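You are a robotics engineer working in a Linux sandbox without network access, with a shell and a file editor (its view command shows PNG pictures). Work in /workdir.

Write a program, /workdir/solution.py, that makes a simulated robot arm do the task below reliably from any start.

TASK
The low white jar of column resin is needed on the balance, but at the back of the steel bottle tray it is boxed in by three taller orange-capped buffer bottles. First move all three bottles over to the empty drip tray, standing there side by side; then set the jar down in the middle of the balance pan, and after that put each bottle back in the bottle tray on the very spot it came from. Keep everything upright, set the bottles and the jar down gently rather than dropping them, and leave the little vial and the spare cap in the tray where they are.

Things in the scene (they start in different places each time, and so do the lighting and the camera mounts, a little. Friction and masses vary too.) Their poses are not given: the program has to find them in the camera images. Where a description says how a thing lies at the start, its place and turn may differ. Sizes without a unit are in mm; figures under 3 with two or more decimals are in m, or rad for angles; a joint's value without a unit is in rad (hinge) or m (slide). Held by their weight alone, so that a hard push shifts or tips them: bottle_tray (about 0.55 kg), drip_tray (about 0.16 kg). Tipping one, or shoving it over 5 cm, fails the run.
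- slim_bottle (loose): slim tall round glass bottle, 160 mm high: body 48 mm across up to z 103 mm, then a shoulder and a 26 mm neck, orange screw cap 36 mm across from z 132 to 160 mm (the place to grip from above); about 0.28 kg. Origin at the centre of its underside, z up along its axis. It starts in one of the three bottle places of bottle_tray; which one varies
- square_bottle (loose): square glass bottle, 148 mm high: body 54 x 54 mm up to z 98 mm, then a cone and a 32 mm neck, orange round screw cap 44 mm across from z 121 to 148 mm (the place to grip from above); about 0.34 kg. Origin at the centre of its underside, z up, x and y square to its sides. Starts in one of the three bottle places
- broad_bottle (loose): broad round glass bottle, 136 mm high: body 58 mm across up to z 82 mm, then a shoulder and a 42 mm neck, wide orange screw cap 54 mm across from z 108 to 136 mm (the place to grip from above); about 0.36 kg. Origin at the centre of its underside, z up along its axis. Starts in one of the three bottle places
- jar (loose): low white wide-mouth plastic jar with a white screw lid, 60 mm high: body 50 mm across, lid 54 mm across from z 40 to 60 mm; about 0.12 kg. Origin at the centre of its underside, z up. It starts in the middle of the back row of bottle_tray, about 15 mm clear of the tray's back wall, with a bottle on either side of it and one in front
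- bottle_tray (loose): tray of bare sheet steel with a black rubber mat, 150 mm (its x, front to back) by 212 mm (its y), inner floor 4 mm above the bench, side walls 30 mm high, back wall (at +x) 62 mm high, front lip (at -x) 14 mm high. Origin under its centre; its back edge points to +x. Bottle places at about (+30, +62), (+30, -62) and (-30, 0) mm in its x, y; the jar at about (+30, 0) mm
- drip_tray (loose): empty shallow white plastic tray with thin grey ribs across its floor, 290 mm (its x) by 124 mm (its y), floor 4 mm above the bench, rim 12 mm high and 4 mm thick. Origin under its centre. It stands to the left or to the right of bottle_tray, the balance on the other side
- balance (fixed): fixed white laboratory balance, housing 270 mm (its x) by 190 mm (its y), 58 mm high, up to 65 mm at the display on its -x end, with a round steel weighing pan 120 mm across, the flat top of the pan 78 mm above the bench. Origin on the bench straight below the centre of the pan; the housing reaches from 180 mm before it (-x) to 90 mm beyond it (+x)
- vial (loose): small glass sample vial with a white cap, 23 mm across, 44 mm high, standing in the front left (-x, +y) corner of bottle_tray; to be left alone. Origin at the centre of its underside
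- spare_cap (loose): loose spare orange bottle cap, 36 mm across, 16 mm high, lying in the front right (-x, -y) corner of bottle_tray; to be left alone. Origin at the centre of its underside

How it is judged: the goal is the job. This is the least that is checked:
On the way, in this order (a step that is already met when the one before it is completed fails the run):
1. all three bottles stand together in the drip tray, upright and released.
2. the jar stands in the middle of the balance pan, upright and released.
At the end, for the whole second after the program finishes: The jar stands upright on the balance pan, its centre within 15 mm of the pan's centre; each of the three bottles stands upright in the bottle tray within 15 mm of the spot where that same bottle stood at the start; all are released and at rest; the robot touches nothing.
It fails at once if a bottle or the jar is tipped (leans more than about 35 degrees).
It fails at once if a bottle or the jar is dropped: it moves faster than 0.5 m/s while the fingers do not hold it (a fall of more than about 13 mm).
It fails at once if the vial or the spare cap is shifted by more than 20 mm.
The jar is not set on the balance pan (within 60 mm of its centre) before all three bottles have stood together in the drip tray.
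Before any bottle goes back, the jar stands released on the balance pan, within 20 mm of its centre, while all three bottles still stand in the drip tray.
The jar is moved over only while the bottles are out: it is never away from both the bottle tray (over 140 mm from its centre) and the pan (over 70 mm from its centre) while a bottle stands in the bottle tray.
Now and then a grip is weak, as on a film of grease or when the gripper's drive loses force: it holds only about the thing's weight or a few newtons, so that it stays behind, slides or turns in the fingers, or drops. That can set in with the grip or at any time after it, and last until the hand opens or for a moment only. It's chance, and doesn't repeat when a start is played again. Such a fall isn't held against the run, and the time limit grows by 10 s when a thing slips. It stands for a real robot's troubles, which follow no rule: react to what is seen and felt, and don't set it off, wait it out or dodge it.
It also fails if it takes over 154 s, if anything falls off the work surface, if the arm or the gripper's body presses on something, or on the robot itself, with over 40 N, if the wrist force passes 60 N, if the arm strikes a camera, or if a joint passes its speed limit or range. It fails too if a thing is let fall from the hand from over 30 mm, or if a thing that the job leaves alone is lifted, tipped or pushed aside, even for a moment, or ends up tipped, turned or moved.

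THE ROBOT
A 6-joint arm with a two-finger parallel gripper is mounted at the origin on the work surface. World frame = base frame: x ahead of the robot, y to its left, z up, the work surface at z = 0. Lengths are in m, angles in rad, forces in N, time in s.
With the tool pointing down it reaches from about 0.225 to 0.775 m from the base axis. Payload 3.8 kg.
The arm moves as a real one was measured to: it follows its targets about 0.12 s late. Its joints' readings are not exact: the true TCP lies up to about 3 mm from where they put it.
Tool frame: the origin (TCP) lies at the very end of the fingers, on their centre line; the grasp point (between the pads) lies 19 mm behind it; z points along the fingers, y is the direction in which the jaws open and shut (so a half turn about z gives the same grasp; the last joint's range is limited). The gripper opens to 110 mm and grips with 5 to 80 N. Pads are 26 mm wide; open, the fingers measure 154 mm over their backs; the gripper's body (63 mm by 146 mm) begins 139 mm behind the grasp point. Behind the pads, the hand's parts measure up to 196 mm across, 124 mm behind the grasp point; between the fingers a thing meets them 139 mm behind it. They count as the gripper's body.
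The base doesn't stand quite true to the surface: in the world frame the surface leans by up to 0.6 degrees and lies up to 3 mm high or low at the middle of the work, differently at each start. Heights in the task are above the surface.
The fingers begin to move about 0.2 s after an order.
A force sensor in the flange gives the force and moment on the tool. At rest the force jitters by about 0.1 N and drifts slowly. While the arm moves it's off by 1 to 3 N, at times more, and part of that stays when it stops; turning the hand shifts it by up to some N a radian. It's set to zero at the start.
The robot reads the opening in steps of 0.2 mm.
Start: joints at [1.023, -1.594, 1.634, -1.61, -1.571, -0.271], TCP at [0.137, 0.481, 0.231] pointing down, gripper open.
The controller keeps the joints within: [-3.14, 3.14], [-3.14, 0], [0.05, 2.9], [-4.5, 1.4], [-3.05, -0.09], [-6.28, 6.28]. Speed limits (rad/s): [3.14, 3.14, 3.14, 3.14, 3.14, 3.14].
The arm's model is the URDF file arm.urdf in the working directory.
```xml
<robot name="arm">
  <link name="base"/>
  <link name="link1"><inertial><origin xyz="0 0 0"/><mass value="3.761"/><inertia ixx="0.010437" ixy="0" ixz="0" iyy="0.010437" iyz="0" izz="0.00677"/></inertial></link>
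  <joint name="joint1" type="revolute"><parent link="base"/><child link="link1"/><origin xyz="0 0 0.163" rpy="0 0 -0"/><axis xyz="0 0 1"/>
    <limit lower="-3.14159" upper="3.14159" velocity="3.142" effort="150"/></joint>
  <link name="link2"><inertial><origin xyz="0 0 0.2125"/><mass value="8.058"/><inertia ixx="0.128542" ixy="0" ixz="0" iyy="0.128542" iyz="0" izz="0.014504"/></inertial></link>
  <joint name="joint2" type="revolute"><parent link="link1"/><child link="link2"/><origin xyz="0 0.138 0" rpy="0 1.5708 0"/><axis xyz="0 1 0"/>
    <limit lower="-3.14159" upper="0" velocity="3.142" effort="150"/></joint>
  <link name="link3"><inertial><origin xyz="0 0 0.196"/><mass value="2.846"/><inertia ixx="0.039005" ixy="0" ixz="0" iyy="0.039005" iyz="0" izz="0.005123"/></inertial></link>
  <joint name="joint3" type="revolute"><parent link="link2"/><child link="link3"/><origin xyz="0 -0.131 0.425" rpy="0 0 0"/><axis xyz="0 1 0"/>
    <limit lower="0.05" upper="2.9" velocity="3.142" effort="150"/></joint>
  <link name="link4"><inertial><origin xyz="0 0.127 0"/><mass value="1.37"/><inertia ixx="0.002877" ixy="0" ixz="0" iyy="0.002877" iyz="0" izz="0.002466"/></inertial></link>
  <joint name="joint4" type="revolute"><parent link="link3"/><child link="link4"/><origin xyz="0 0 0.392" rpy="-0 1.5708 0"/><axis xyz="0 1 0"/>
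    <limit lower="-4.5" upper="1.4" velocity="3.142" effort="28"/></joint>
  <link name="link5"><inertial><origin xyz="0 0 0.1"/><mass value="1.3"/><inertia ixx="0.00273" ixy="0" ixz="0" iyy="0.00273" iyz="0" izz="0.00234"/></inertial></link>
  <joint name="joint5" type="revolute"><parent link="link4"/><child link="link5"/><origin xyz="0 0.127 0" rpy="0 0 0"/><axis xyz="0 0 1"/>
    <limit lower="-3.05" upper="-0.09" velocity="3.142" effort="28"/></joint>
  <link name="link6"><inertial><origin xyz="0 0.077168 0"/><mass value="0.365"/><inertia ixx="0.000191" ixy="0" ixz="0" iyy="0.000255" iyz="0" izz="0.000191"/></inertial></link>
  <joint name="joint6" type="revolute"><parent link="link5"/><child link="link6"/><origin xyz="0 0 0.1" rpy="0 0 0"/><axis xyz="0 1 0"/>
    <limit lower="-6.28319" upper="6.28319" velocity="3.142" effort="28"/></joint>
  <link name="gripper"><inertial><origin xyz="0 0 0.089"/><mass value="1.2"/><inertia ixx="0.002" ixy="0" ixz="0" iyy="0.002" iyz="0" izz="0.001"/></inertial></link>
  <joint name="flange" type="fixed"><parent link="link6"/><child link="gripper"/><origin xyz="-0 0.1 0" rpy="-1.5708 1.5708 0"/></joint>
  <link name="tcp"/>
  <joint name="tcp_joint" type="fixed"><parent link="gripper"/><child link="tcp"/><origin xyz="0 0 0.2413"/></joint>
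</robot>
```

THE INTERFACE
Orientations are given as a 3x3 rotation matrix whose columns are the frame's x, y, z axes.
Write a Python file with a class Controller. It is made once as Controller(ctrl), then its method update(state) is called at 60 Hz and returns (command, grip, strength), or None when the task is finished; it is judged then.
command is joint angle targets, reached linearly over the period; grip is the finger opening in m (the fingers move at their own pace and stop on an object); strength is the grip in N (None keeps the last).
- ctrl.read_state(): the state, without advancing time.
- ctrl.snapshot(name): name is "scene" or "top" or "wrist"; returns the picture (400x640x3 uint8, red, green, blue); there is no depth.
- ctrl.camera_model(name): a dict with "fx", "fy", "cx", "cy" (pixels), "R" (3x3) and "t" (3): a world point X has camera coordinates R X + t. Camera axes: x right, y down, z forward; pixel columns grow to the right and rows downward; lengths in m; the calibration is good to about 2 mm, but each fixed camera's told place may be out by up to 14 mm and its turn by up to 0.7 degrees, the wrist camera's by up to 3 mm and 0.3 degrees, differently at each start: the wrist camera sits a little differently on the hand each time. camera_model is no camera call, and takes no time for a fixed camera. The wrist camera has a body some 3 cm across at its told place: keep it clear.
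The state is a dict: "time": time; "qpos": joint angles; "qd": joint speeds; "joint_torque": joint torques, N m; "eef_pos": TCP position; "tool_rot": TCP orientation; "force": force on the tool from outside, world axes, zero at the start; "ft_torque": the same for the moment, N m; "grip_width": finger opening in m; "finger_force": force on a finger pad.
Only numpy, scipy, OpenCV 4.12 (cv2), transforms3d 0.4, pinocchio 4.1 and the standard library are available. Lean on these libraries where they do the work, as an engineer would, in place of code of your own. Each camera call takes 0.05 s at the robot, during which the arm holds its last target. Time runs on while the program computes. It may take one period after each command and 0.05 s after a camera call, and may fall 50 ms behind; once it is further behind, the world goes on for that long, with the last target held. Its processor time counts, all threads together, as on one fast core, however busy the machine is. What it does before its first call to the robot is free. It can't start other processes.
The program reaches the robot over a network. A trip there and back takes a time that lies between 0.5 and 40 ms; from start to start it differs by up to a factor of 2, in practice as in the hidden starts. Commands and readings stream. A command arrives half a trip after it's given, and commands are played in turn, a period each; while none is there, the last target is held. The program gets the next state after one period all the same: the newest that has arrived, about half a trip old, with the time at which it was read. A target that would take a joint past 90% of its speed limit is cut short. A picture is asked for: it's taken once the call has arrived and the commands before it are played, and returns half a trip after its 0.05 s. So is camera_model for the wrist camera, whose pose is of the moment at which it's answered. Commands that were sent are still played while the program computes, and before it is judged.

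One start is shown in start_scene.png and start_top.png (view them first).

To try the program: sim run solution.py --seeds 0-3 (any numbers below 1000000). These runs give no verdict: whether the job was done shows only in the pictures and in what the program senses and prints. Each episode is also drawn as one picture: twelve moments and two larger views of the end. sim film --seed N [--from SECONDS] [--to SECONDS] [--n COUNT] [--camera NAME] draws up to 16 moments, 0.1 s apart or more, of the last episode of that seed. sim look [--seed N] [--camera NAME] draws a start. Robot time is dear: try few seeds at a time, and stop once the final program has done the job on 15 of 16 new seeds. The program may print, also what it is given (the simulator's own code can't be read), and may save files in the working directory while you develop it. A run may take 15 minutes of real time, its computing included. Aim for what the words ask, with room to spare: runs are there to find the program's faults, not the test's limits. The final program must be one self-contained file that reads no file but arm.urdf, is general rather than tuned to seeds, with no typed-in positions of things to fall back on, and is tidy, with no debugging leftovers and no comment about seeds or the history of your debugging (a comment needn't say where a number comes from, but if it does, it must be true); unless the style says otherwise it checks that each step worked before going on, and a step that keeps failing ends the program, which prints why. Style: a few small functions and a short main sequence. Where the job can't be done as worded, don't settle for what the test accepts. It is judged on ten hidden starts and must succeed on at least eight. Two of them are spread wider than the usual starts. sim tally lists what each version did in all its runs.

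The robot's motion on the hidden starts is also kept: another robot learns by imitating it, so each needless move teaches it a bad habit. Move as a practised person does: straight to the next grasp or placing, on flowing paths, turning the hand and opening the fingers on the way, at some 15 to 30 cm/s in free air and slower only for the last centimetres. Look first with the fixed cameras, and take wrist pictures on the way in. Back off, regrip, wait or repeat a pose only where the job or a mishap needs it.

View /workdir/start_scene.png

View /workdir/start_top.png

```bash
cd /workdir; ls -la; sim --help; sim run --help; sim look --help; sim film --help; nproc
```

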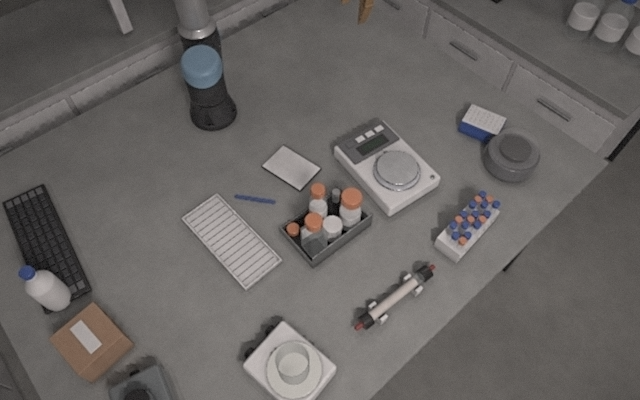

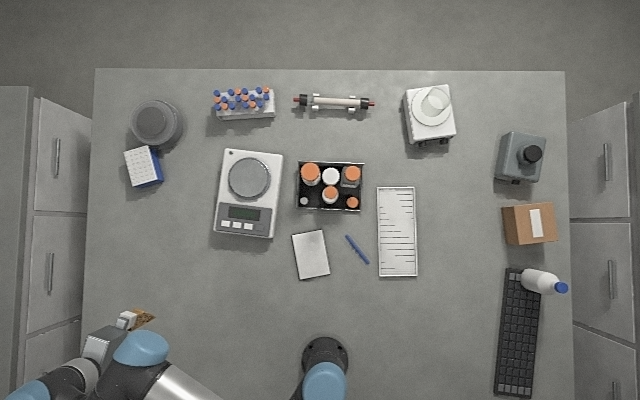

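```text
total 700
drwxr-xr-x  3 agent agent   4096 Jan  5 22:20 .
drwxr-xr-x 23 root  root    4096 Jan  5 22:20 ..
-rw-r--r--  1 agent agent   2853 Jan  1  1970 arm.urdf
drwxr-xr-x  2 agent agent   4096 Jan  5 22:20 pics
-rw-r--r--  1 agent agent 342028 Jan  1  1970 start_scene.png
-rw-r--r--  1 agent agent 354691 Jan  1  1970 start_top.png
usage: sim [-h] {run,look,film,tally} ...

positional arguments:
  {run,look,film,tally}

options:
  -h, --help            show this help message and exit
usage: sim run [-h] [--seeds SEEDS] [--film] program

positional arguments:
  program

options:
  -h, --help     show this help message and exit
  --seeds SEEDS
  --film
usage: sim look [-h] [--seed SEED] [--camera CAMERA]

options:
  -h, --help       show this help message and exit
  --seed SEED
  --camera CAMERA
usage: sim film [-h] [--seed SEED] [--from START] [--to STOP] [--n N]
                [--camera CAMERA]

options:
  -h, --help       show this help message and exit
  --seed SEED
  --from START
  --to STOP
  --n N
  --camera CAMERA
4
```

```bash
cd /workdir; mkdir -p dev data; cat > dev/probe.py <<'E'
import numpy as np, pickle, time, os
np.set_printoptions(precision=4,suppress=True)
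class Controller:
    def __init__(s,c):
        d={'state':c.read_state()}
        for n in ('scene','top','wrist'):
            d[n]=(c.snapshot(n),c.camera_model(n))
            m=d[n][1]; print(n,m,-np.array(m['R']).T@m['t'])
        print(d['state'], c.read_state()['time'])
        pickle.dump(d,open('/workdir/data/p_%d.pkl'%(time.time()*1000),'wb'))
    def update(s,st): return None
E
time sim run dev/probe.py --seeds 0-1; ls data pics
```

```text
seed 0: ran (1.46 s)
  peaks (forces smoothed over 0.04 s; joint_speed as a share of its limit): {'wrist_N': 0.04, 'joint_speed': 0.0}
  printed:
    scene {'fx': 481.0413770174836, 'fy': 481.0413770174836, 'cx': 322.9222338802119, 'cy': 200.09588219322475, 'R': array([[ 0.6536,  0.7568,  0.0072],
           [ 0.6416, -0.549 , -0.5356],
           [-0.4014,  0.3547, -0.8445]]), 't': array([-0.3346, -0.2819,  1.5751])} [ 1.0318 -0.4601  1.1815]
    top {'fx': 361.5502181732301, 'fy': 361.5502181732301, 'cx': 318.8277391825372, 'cy': 201.47662207030965, 'R': array([[-0.013 , -0.9999, -0.004 ],
           [-0.9974,  0.0133, -0.0705],
           [ 0.0705,  0.0031, -0.9975]]), 't': array([0.0065, 0.5143, 1.1476])} [ 0.4321 -0.0039  1.181 ]
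    wrist {'fx': 364.42712581108174, 'fy': 364.42712581108174, 'cx': 320.34930731834066, 'cy': 197.67898808244558, 'R': array([[ 0.9616, -0.2743, -0.001 ],
           [-0.2654, -0.9314,  0.2491],
           [-0.0693, -0.2393, -0.9685]]), 't': array([0.023 , 0.4526, 0.5834])} [0.1384 0.5675 0.4522]
    {'time': 0.0, 'qpos': array([ 1.0227, -1.5943,  1.6339, -1.6103, -1.5708, -0.2714]), 'qd': array([ 0.0011, -0.0006, -0.0017, -0.001 , -0.0015,  0.0002]), 'joint_torque': array([  0.0161, -23.5819, -24.5406,  -2.8154,  -0.0247,   0.0081]), 'eef_pos': array([0.1366, 0.4809, 0.2311]), 'tool_rot': array([[-0.2732, -0.962 , -0.    ],
           [-0.962 ,  0.2732, -0.    ],
           [ 0.    ,  0.    , -1.    ]]), 'force': array([0., 0., 0.]), 'ft_torque': array([-0.0001, -0.001 ,  0.0006]), 'finger_force': 0.0, 'grip_width': 0.11044000000000001} 0.1583
seed 1: ran (1.46 s)
  peaks (forces smoothed over 0.04 s; joint_speed as a share of its limit): {'wrist_N': 0.03, 'joint_speed': 0.0}
  printed:
    scene {'fx': 481.0413770174836, 'fy': 481.0413770174836, 'cx': 322.9222338802119, 'cy': 200.09588219322475, 'R': array([[ 0.6687,  0.7436,  0.0035],
           [ 0.6197, -0.5546, -0.5554],
           [-0.411 ,  0.3736, -0.8316]]), 't': array([-0.3533, -0.2825,  1.5474])} [ 1.0472 -0.472   1.1311]
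    top {'fx': 361.5502181732301, 'fy': 361.5502181732301, 'cx': 318.8277391825372, 'cy': 201.47662207030965, 'R': array([[-0.0199, -0.9998, -0.0069],
           [-0.9971,  0.0204, -0.0729],
           [ 0.073 ,  0.0054, -0.9973]]), 't': array([0.0334, 0.4999, 1.1602])} [0.4144 0.0169 1.1937]
    wrist {'fx': 364.42712581108174, 'fy': 364.42712581108174, 'cx': 320.34930731834066, 'cy': 197.67898808244558, 'R': array([[ 0.9616, -0.2743, -0.001 ],
           [-0.2654, -0.9314,  0.2491],
           [-0.0693, -0.2393, -0.9685]]), 't': array([0.023 , 0.4526, 0.5834])} [0.1384 0.5675 0.4522]
    {'time': 0.0, 'qpos': array([ 1.0227, -1.5943,  1.6338, -1.6103, -1.5708, -0.2713]), 'qd': array([-0.0005,  0.0004, -0.0019,  0.0002,  0.0019,  0.0017]), 'joint_torque': array([ -0.2235, -23.2036, -24.5628,  -2.8371,  -0.0124,   0.0188]), 'eef_pos': array([0.1366, 0.481 , 0.2311]), 'tool_rot': array([[-0.2733, -0.9619, -0.    ],
           [-0.9619,  0.2733,  0.    ],
           [-0.    ,  0.    , -1.    ]]), 'force': array([0., 0., 0.]), 'ft_torque': array([0.0112, 0.0075, 0.0042]), 'finger_force': 0.0, 'grip_width': 0.11044000000000001} 0.1583
2 run
data:
p_1799187625428.pkl
p_1799187625461.pkl

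pics:

real	0m3.545s
user	0m0.028s
sys	0m0.000s
```

```bash
cd /workdir; for s in 2 3 4 5 6 7 8 9 10; do sim look --seed $s --camera top; done; sim look --seed 2 --camera wrist; ls . pics
```

```text
picture: /workdir/pics/look_1.png
picture: /workdir/pics/look_2.png
picture: /workdir/pics/look_3.png
picture: /workdir/pics/look_4.png
picture: /workdir/pics/look_5.png
picture: /workdir/pics/look_6.png
picture: /workdir/pics/look_7.png
picture: /workdir/pics/look_8.png
picture: /workdir/pics/look_9.png
picture: /workdir/pics/look_10.png
.:
arm.urdf
data
dev
pics
start_scene.png
start_top.png

pics:
look_1.png
look_10.png
look_2.png
look_3.png
look_4.png
look_5.png
look_6.png
look_7.png
look_8.png
look_9.png
```

```bash
cd /workdir; python3 -c "
import cv2,numpy as np
I=[cv2.imread(f'pics/look_{i}.png') for i in range(1,11)];print(I[0].shape)
cv2.imwrite('dev/m.png',np.vstack([np.hstack(I[i:i+3]) for i in (0,3,6)]))"
```

View /workdir/dev/m.png

View /workdir/pics/look_10.png

```text
(400, 640, 3)
```

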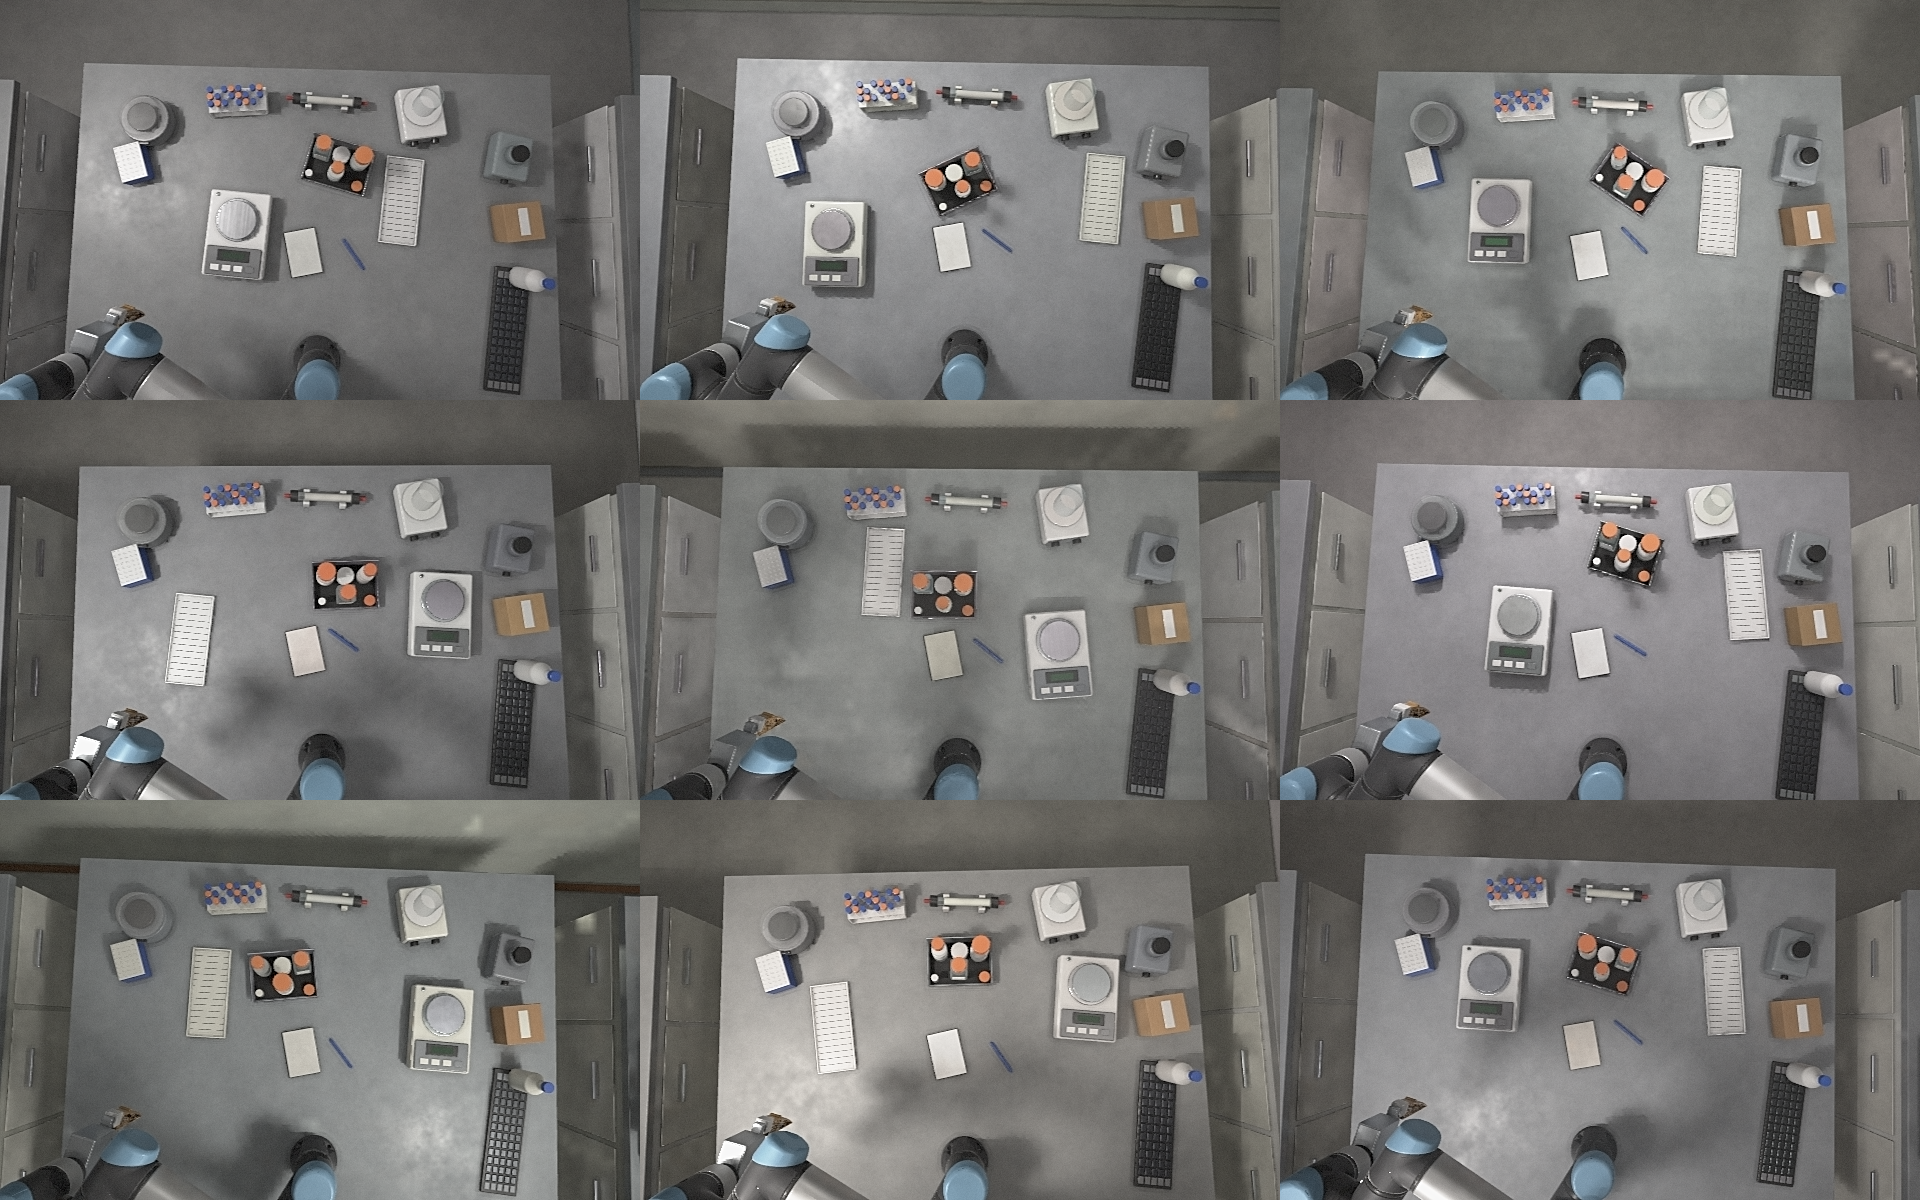

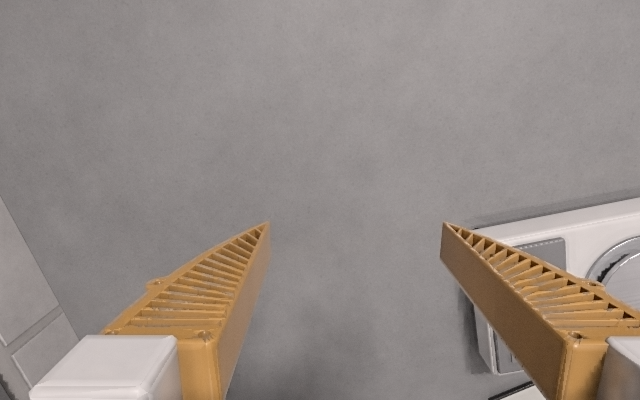

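```bash
cd /workdir; sim run dev/probe.py --seeds 2-15 >/dev/null; ls data | wc -l
cat > dev/z.py <<'E'
import pickle,glob,cv2,numpy as np
T=[]
for f in sorted(glob.glob('data/p_*'))[:8]:
    d=pickle.load(open(f,'rb')); T.append(cv2.resize(d['top'][0][110:300,150:500,::-1],None,fx=2.6,fy=2.6,interpolation=cv2.INTER_CUBIC))
    m=d['wrist'][1]; s=d['state']; R=s['tool_rot']; print(np.round(R.T@(-m['R'].T@m['t']-s['eef_pos']),4), np.round((m['R']@R).ravel(),4))
cv2.imwrite('dev/m.png',np.vstack([np.hstack(T[i:i+2]) for i in range(0,8,2)]))
E
python3 dev/z.py
```

View /workdir/dev/m.png

```text
16
[-0.0837  0.0219 -0.2212] [ 1.100e-03 -1.000e+00  1.000e-03  9.685e-01  8.000e-04 -2.491e-01
  2.491e-01  1.300e-03  9.685e-01]
[-0.0837  0.0219 -0.2211] [ 1.100e-03 -1.000e+00  1.000e-03  9.685e-01  8.000e-04 -2.492e-01
  2.492e-01  1.200e-03  9.685e-01]
[-0.0837  0.0219 -0.2212] [ 1.100e-03 -1.000e+00  1.000e-03  9.685e-01  8.000e-04 -2.491e-01
  2.491e-01  1.300e-03  9.685e-01]
[-0.0837  0.0219 -0.2211] [ 1.100e-03 -1.000e+00  1.000e-03  9.684e-01  8.000e-04 -2.492e-01
  2.492e-01  1.300e-03  9.684e-01]
[-0.0837  0.0219 -0.2211] [ 1.100e-03 -1.000e+00  1.000e-03  9.685e-01  8.000e-04 -2.492e-01
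  2.492e-01  1.200e-03  9.685e-01]
[-0.0837  0.0219 -0.2212] [ 1.100e-03 -1.000e+00  1.000e-03  9.685e-01  8.000e-04 -2.491e-01
  2.491e-01  1.200e-03  9.685e-01]
[-0.0837  0.0219 -0.2211] [ 1.000e-03 -1.000e+00  1.000e-03  9.685e-01  7.000e-04 -2.492e-01
  2.492e-01  1.200e-03  9.685e-01]
[-0.0837  0.0219 -0.2211] [ 1.100e-03 -1.000e+00  1.000e-03  9.685e-01  8.000e-04 -2.492e-01
  2.492e-01  1.300e-03  9.685e-01]
```

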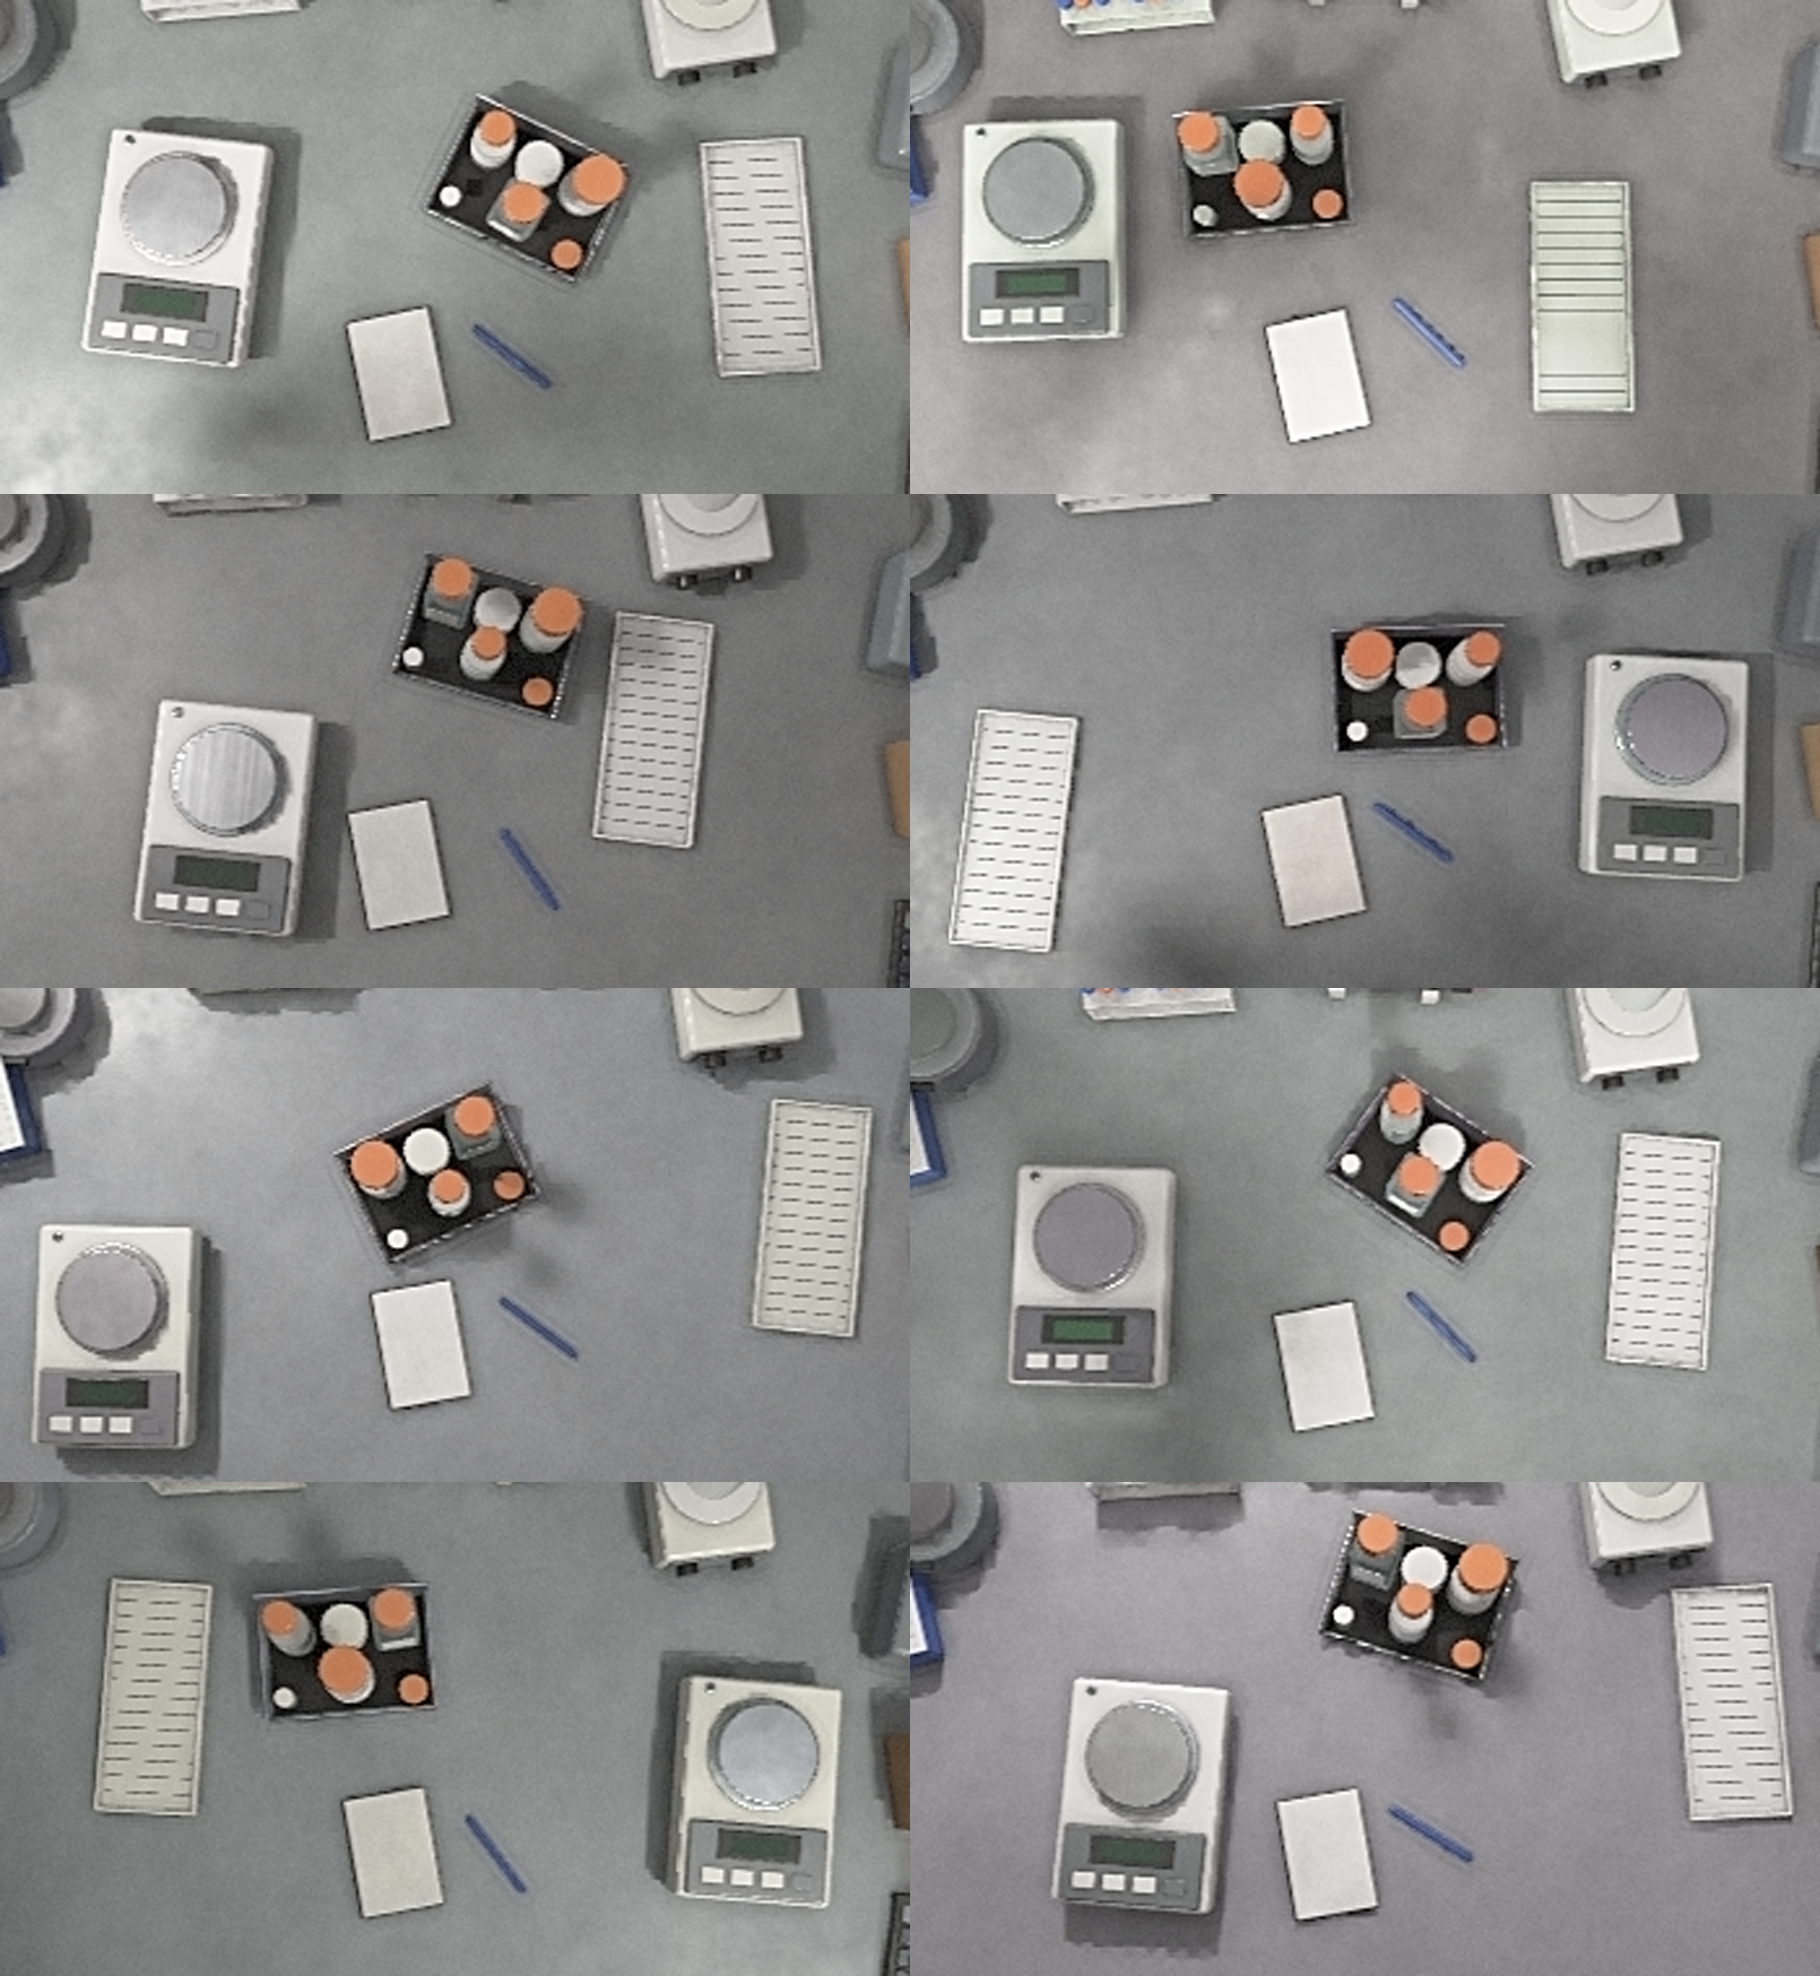

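```bash
cd /workdir; cat > dev/vis.py <<'E'
import itertools
from collections import deque
from dataclasses import dataclass

import cv2
import numpy as np
import pinocchio as pin
from transforms3d.euler import euler2mat

FLOOR = 0.004
PAN_TOP = 0.078
BOTTLE_PLACES = np.array([[0.03, 0.062], [0.03, -0.062], [-0.03, 0.0]])
UP = np.array([0.0, 0.0, 1.0])

class Failed(Exception):
    """A step that cannot be completed."""

@dataclass(eq=False)
class Thing:
    name: str
    height: float
    radius: float
    cap_radius: float
    cap_height: float
    colour: str
    pos: np.ndarray = None

def turn(yaw):
    return euler2mat(0, 0, yaw)

def grid(centre, reach, step):
    ticks = np.arange(-reach, reach + step / 2, step)
    return centre + np.stack(np.meshgrid(ticks, ticks, [0.0]), -1).reshape(-1, 3)

def rectangle(x0, x1, half_width, z):
    """Outline (points, outward normals) of a level rectangle."""
    rows = [(x, s * half_width, z, 0, s, 0) for s in (-1, 1) for x in np.linspace(x0, x1, 14)[1:-1]]
    rows += [(x, y, z, s, 0, 0) for s, x in ((-1, x0), (1, x1))
             for y in np.linspace(-half_width, half_width, 10)[1:-1]]
    return np.reshape(rows, (-1, 2, 3))

def circle(radius, z, count=48):
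    a = np.linspace(0, 2 * np.pi, count, endpoint=False)
    normals = np.c_[np.cos(a), np.sin(a), 0 * a]
    return np.stack([radius * normals + z * UP, normals], 1)

class View:
    def __init__(self, image, model):
        self.rgb = image.astype(np.float32)
        K = np.array([[model["fx"], 0, model["cx"]], [0, model["fy"], model["cy"]], [0, 0, 1]])
        self.KR = K @ model["R"]
        self.eye = -np.transpose(model["R"]) @ model["t"]

    def project(self, points):
        h = (points - self.eye) @ self.KR.T
        return h[..., :2] / h[..., 2:]

    def on_plane(self, pixel, z):
        ray = np.linalg.solve(self.KR, [*pixel, 1.0])
        return self.eye + ray * (z - self.eye[2]) / ray[2]

    def channel(self, colour):
        r, g, b = cv2.split(self.rgb)
        return (r - g) / (r + 20) if colour == "orange" else np.log(b + 20) / 2

    def edges(self, colour, blur=0.8):
        smooth = cv2.GaussianBlur(self.channel(colour), (0, 0), blur)
        gx, gy = (cv2.Sobel(smooth, cv2.CV_32F, *d, scale=-1 / 8) for d in ((1, 0), (0, 1)))
        size = cv2.magnitude(gx, gy) + 0.02 / blur
        return cv2.merge([gx / size, gy / size])

    def match(self, edges, outline, places):
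        points, normals = outline[:, 0], outline[:, 1]
        middle = places.mean(0) + points
        along = self.project(middle + 1e-3 * np.cross(UP, normals)) - self.project(middle)
        across = along[:, ::-1] * [-1, 1] / np.linalg.norm(along, axis=1, keepdims=True)
        a, b = np.float32(self.KR @ (places - self.eye).T), np.float32(self.KR @ points.T)
        u, v, w = a[:, :, None] + b[:, None, :]
        seen = cv2.remap(edges, u / w, v / w, cv2.INTER_LINEAR)
        scores = seen.reshape(len(places), -1) @ np.float32(across.ravel()) / len(points)
        return scores.max(), places[scores.argmax()]

def find_bottles(view, bottles):
    _, _, stats, pixels = cv2.connectedComponentsWithStats(np.uint8(view.channel("orange") > 0.2))
    blobs = []
    for area, pixel in sorted(zip(stats[1:, 4], pixels[1:]), key=lambda blob: blob[0]):
        z = bottles[1].height
        scale = np.linalg.norm(view.on_plane(pixel + [1, 0], z) - view.on_plane(pixel, z))
        radius = scale * np.sqrt(area / np.pi)
        if 0.013 < radius < 0.036:
            blobs.append((pixel, radius))
    model = BOTTLE_PLACES @ [1, 1j]
    fits = []
    for trio in itertools.combinations(blobs, 3):
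        feet = np.array([view.on_plane(p, FLOOR + b.height) - b.height * UP for (p, _), b in zip(trio, bottles)])
        seen = (feet - feet.mean(0)) @ [1, 1j, 0]
        for places in map(np.array, itertools.permutations(model - model.mean())):
            yaw = np.angle(np.vdot(places, seen))
            fits.append((np.abs(places * np.exp(1j * yaw) - seen).max(), yaw, feet, [r for _,r in trio]))
    fits.sort(key=lambda f:f[0])
    print(len(blobs), np.round([f[0] for f in fits[:2]],4), np.round(fits[0][3],4))
    return fits[0][1:3]

def find_outline(view, outline, name):
    def best(edges, places, yaws):
        return max(((*view.match(edges, outline @ turn(yaw).T, places), yaw) for yaw in yaws), key=lambda fit: fit[0])
    places = grid(np.zeros(3), 0.9, 0.008)
    distance = np.linalg.norm(places, axis=1)
    places = places[(places[:, 0] > 0.15) & (distance > 0.25) & (distance < 0.9)]
    e=view.edges("white", 2.0)
    s0, pos, yaw = best(e, places, np.radians(np.arange(-45, 46, 5)))
    s1=best(e, places[np.linalg.norm(places-pos,axis=1)>.04], np.radians(np.arange(-45, 46, 5)))[0]
    score, pos, yaw = best(view.edges("white"), grid(pos, 0.012, 0.001), yaw + np.radians(np.arange(-5, 5.1, 0.5)))
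    print('   ',name,np.round([s0,s1,score],2),pos.round(3),round(np.degrees(yaw),1), round(np.linalg.norm(pos),3))
    return pos, yaw
DRIP=rectangle(-.145,.145,.062,.012)
BAL=np.concatenate([rectangle(-.18,.09,.095,.055), circle(.065,.065,24)*[[1],[-1]]])
if __name__=='__main__':
    import glob,pickle,time
    T=[]
    for f in sorted(glob.glob('data/p_*')):
        d=pickle.load(open(f,'rb')); v=View(*d['top']); t=time.process_time()
        B=[Thing('slim',.16,.024,.018,.028,'orange'),Thing('sq',.148,.038,.022,.027,'orange'),Thing('br',.136,.029,.027,.028,'orange')]
        yaw,feet=find_bottles(v,B); print('    tray',feet.mean(0).round(3),np.degrees(yaw).round())
        im=cv2.resize(d['top'][0][:,:,::-1],None,fx=2,fy=2,interpolation=cv2.INTER_CUBIC)
        P=[circle(b.cap_radius,b.height,12)[:,0]+p for b,p in zip(B,feet)]
        for o,n in((DRIP,'drip'),(BAL,'bal')):
            p,y=find_outline(v,o,n); P.append(o[:,0]@turn(y).T+p)
        for u in v.project(np.vstack(P)): cv2.circle(im,tuple(np.int32(np.round(u*2+.5))),1,(255,0,0),-1)
        T.append(im[220:620,300:1000])
    print(time.process_time()-t)
    cv2.imwrite('dev/m.png',np.vstack([np.hstack(T[i:i+3]) for i in range(0,15,3)]))
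E
python3 dev/vis.py
```

View /workdir/dev/m.png

```text
4 [0.0012 0.0181] [0.0212 0.0224 0.0291]
    tray [ 0.581 -0.113  0.004] -27.0
    drip [0.73 0.5  0.73] [ 0.489 -0.398  0.   ] 2.5 0.63
    bal [0.52 0.33 0.5 ] [0.552 0.313 0.   ] -7.5 0.635
4 [0.0014 0.0166] [0.0206 0.0234 0.0293]
    tray [0.598 0.127 0.004] 3.0
    drip [0.73 0.47 0.73] [ 0.424 -0.266  0.   ] -1.0 0.501
    bal [0.66 0.37 0.7 ] [0.563 0.401 0.   ] 1.0 0.691
4 [0.0011 0.0153] [0.0202 0.0233 0.029 ]
    tray [ 0.649 -0.062  0.004] -16.0
    drip [0.75 0.48 0.76] [ 0.529 -0.271  0.   ] -6.5 0.594
    bal [0.46 0.32 0.52] [0.452 0.257 0.   ] -5.5 0.52
4 [0.0016 0.0222] [0.0211 0.0242 0.0298]
    tray [ 0.558 -0.082  0.004] -1.0
    drip [0.72 0.46 0.72] [0.387 0.423 0.   ] -7.0 0.573
    bal [0.67 0.39 0.59] [ 0.49  -0.384  0.   ] -5.0 0.623
4 [0.0033 0.021 ] [0.0198 0.0247 0.0296]
    tray [0.564 0.029 0.004] 27.0
    drip [0.71 0.46 0.67] [ 0.514 -0.451  0.   ] -4.5 0.684
    bal [0.66 0.33 0.61] [0.389 0.416 0.   ] 0.5 0.57
4 [0.0019 0.0155] [0.0203 0.0223 0.0296]
    tray [ 0.589 -0.079  0.004] -34.0
    drip [0.72 0.44 0.72] [ 0.481 -0.372  0.   ] -5.0 0.608
    bal [0.62 0.3  0.63] [0.489 0.338 0.   ] -1.0 0.594
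4 [0.0008 0.0168] [0.0195 0.0223 0.0293]
    tray [0.597 0.107 0.004] 6.0
    drip [0.71 0.5  0.74] [0.529 0.347 0.   ] -2.0 0.633
    bal [0.47 0.36 0.54] [ 0.473 -0.408  0.   ] -4.0 0.625
4 [0.0013 0.0113] [0.02   0.0231 0.0293]
    tray [ 0.666 -0.059  0.004] -15.0
    drip [0.73 0.51 0.73] [ 0.546 -0.45   0.   ] 5.0 0.708
    bal [0.62 0.3  0.65] [0.449 0.269 0.   ] -2.0 0.523
4 [0.0019 0.0208] [0.0172 0.0211 0.0294]
    tray [0.543 0.045 0.004] 1.0
    drip [0.71 0.5  0.7 ] [0.607 0.246 0.   ] -2.0 0.655
    bal [0.48 0.33 0.52] [ 0.393 -0.318  0.   ] 4.5 0.506
4 [0.0033 0.013 ] [0.0204 0.0223 0.0302]
    tray [0.664 0.007 0.004] -1.0
    drip [0.68 0.49 0.69] [0.453 0.428 0.   ] 5.5 0.623
    bal [0.51 0.35 0.42] [ 0.566 -0.409  0.   ] -7.0 0.698
4 [0.0014 0.0155] [0.02   0.0233 0.0292]
    tray [ 0.618 -0.018  0.004] -16.0
    drip [0.74 0.48 0.74] [ 0.53  -0.414  0.   ] 4.5 0.673
    bal [0.6  0.36 0.63] [0.565 0.35  0.   ] -2.5 0.665
4 [0.0038 0.0162] [0.0199 0.0229 0.0293]
    tray [0.613 0.108 0.004] -5.0
    drip [0.69 0.48 0.72] [ 0.518 -0.249  0.   ] -5.5 0.575
    bal [0.39 0.38 0.36] [ 0.447 -0.651  0.   ] -0.5 0.79
4 [0.0027 0.0138] [0.0207 0.0234 0.0295]
    tray [ 0.612 -0.042  0.004] -40.0
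    drip [0.68 0.46 0.68] [0.357 0.436 0.   ] -5.0 0.564
    bal [0.6  0.39 0.65] [ 0.471 -0.438  0.   ] 0.0 0.643
4 [0.0024 0.0137] [0.0185 0.0219 0.0283]
    tray [0.663 0.11  0.004] 8.0
    drip [0.71 0.51 0.7 ] [ 0.518 -0.341  0.   ] -7.0 0.62
    bal [0.33 0.33 0.28] [0.684 0.347 0.   ] 5.5 0.767
5 [0.0027 0.0198] [0.0207 0.023  0.0298]
    tray [ 0.661 -0.051  0.004] 14.0
    drip [0.74 0.57 0.75] [0.579 0.288 0.   ] 3.5 0.647
    bal [0.66 0.36 0.68] [ 0.438 -0.434  0.   ] -6.5 0.617
4 [0.0027 0.0185] [0.0194 0.0228 0.0276]
    tray [ 0.58  -0.076  0.004] -14.0
    drip [0.75 0.45 0.71] [0.49  0.451 0.   ] -2.0 0.666
    bal [0.46 0.29 0.49] [ 0.43 -0.38  0.  ] 4.0 0.574
1.9294165810000017
```

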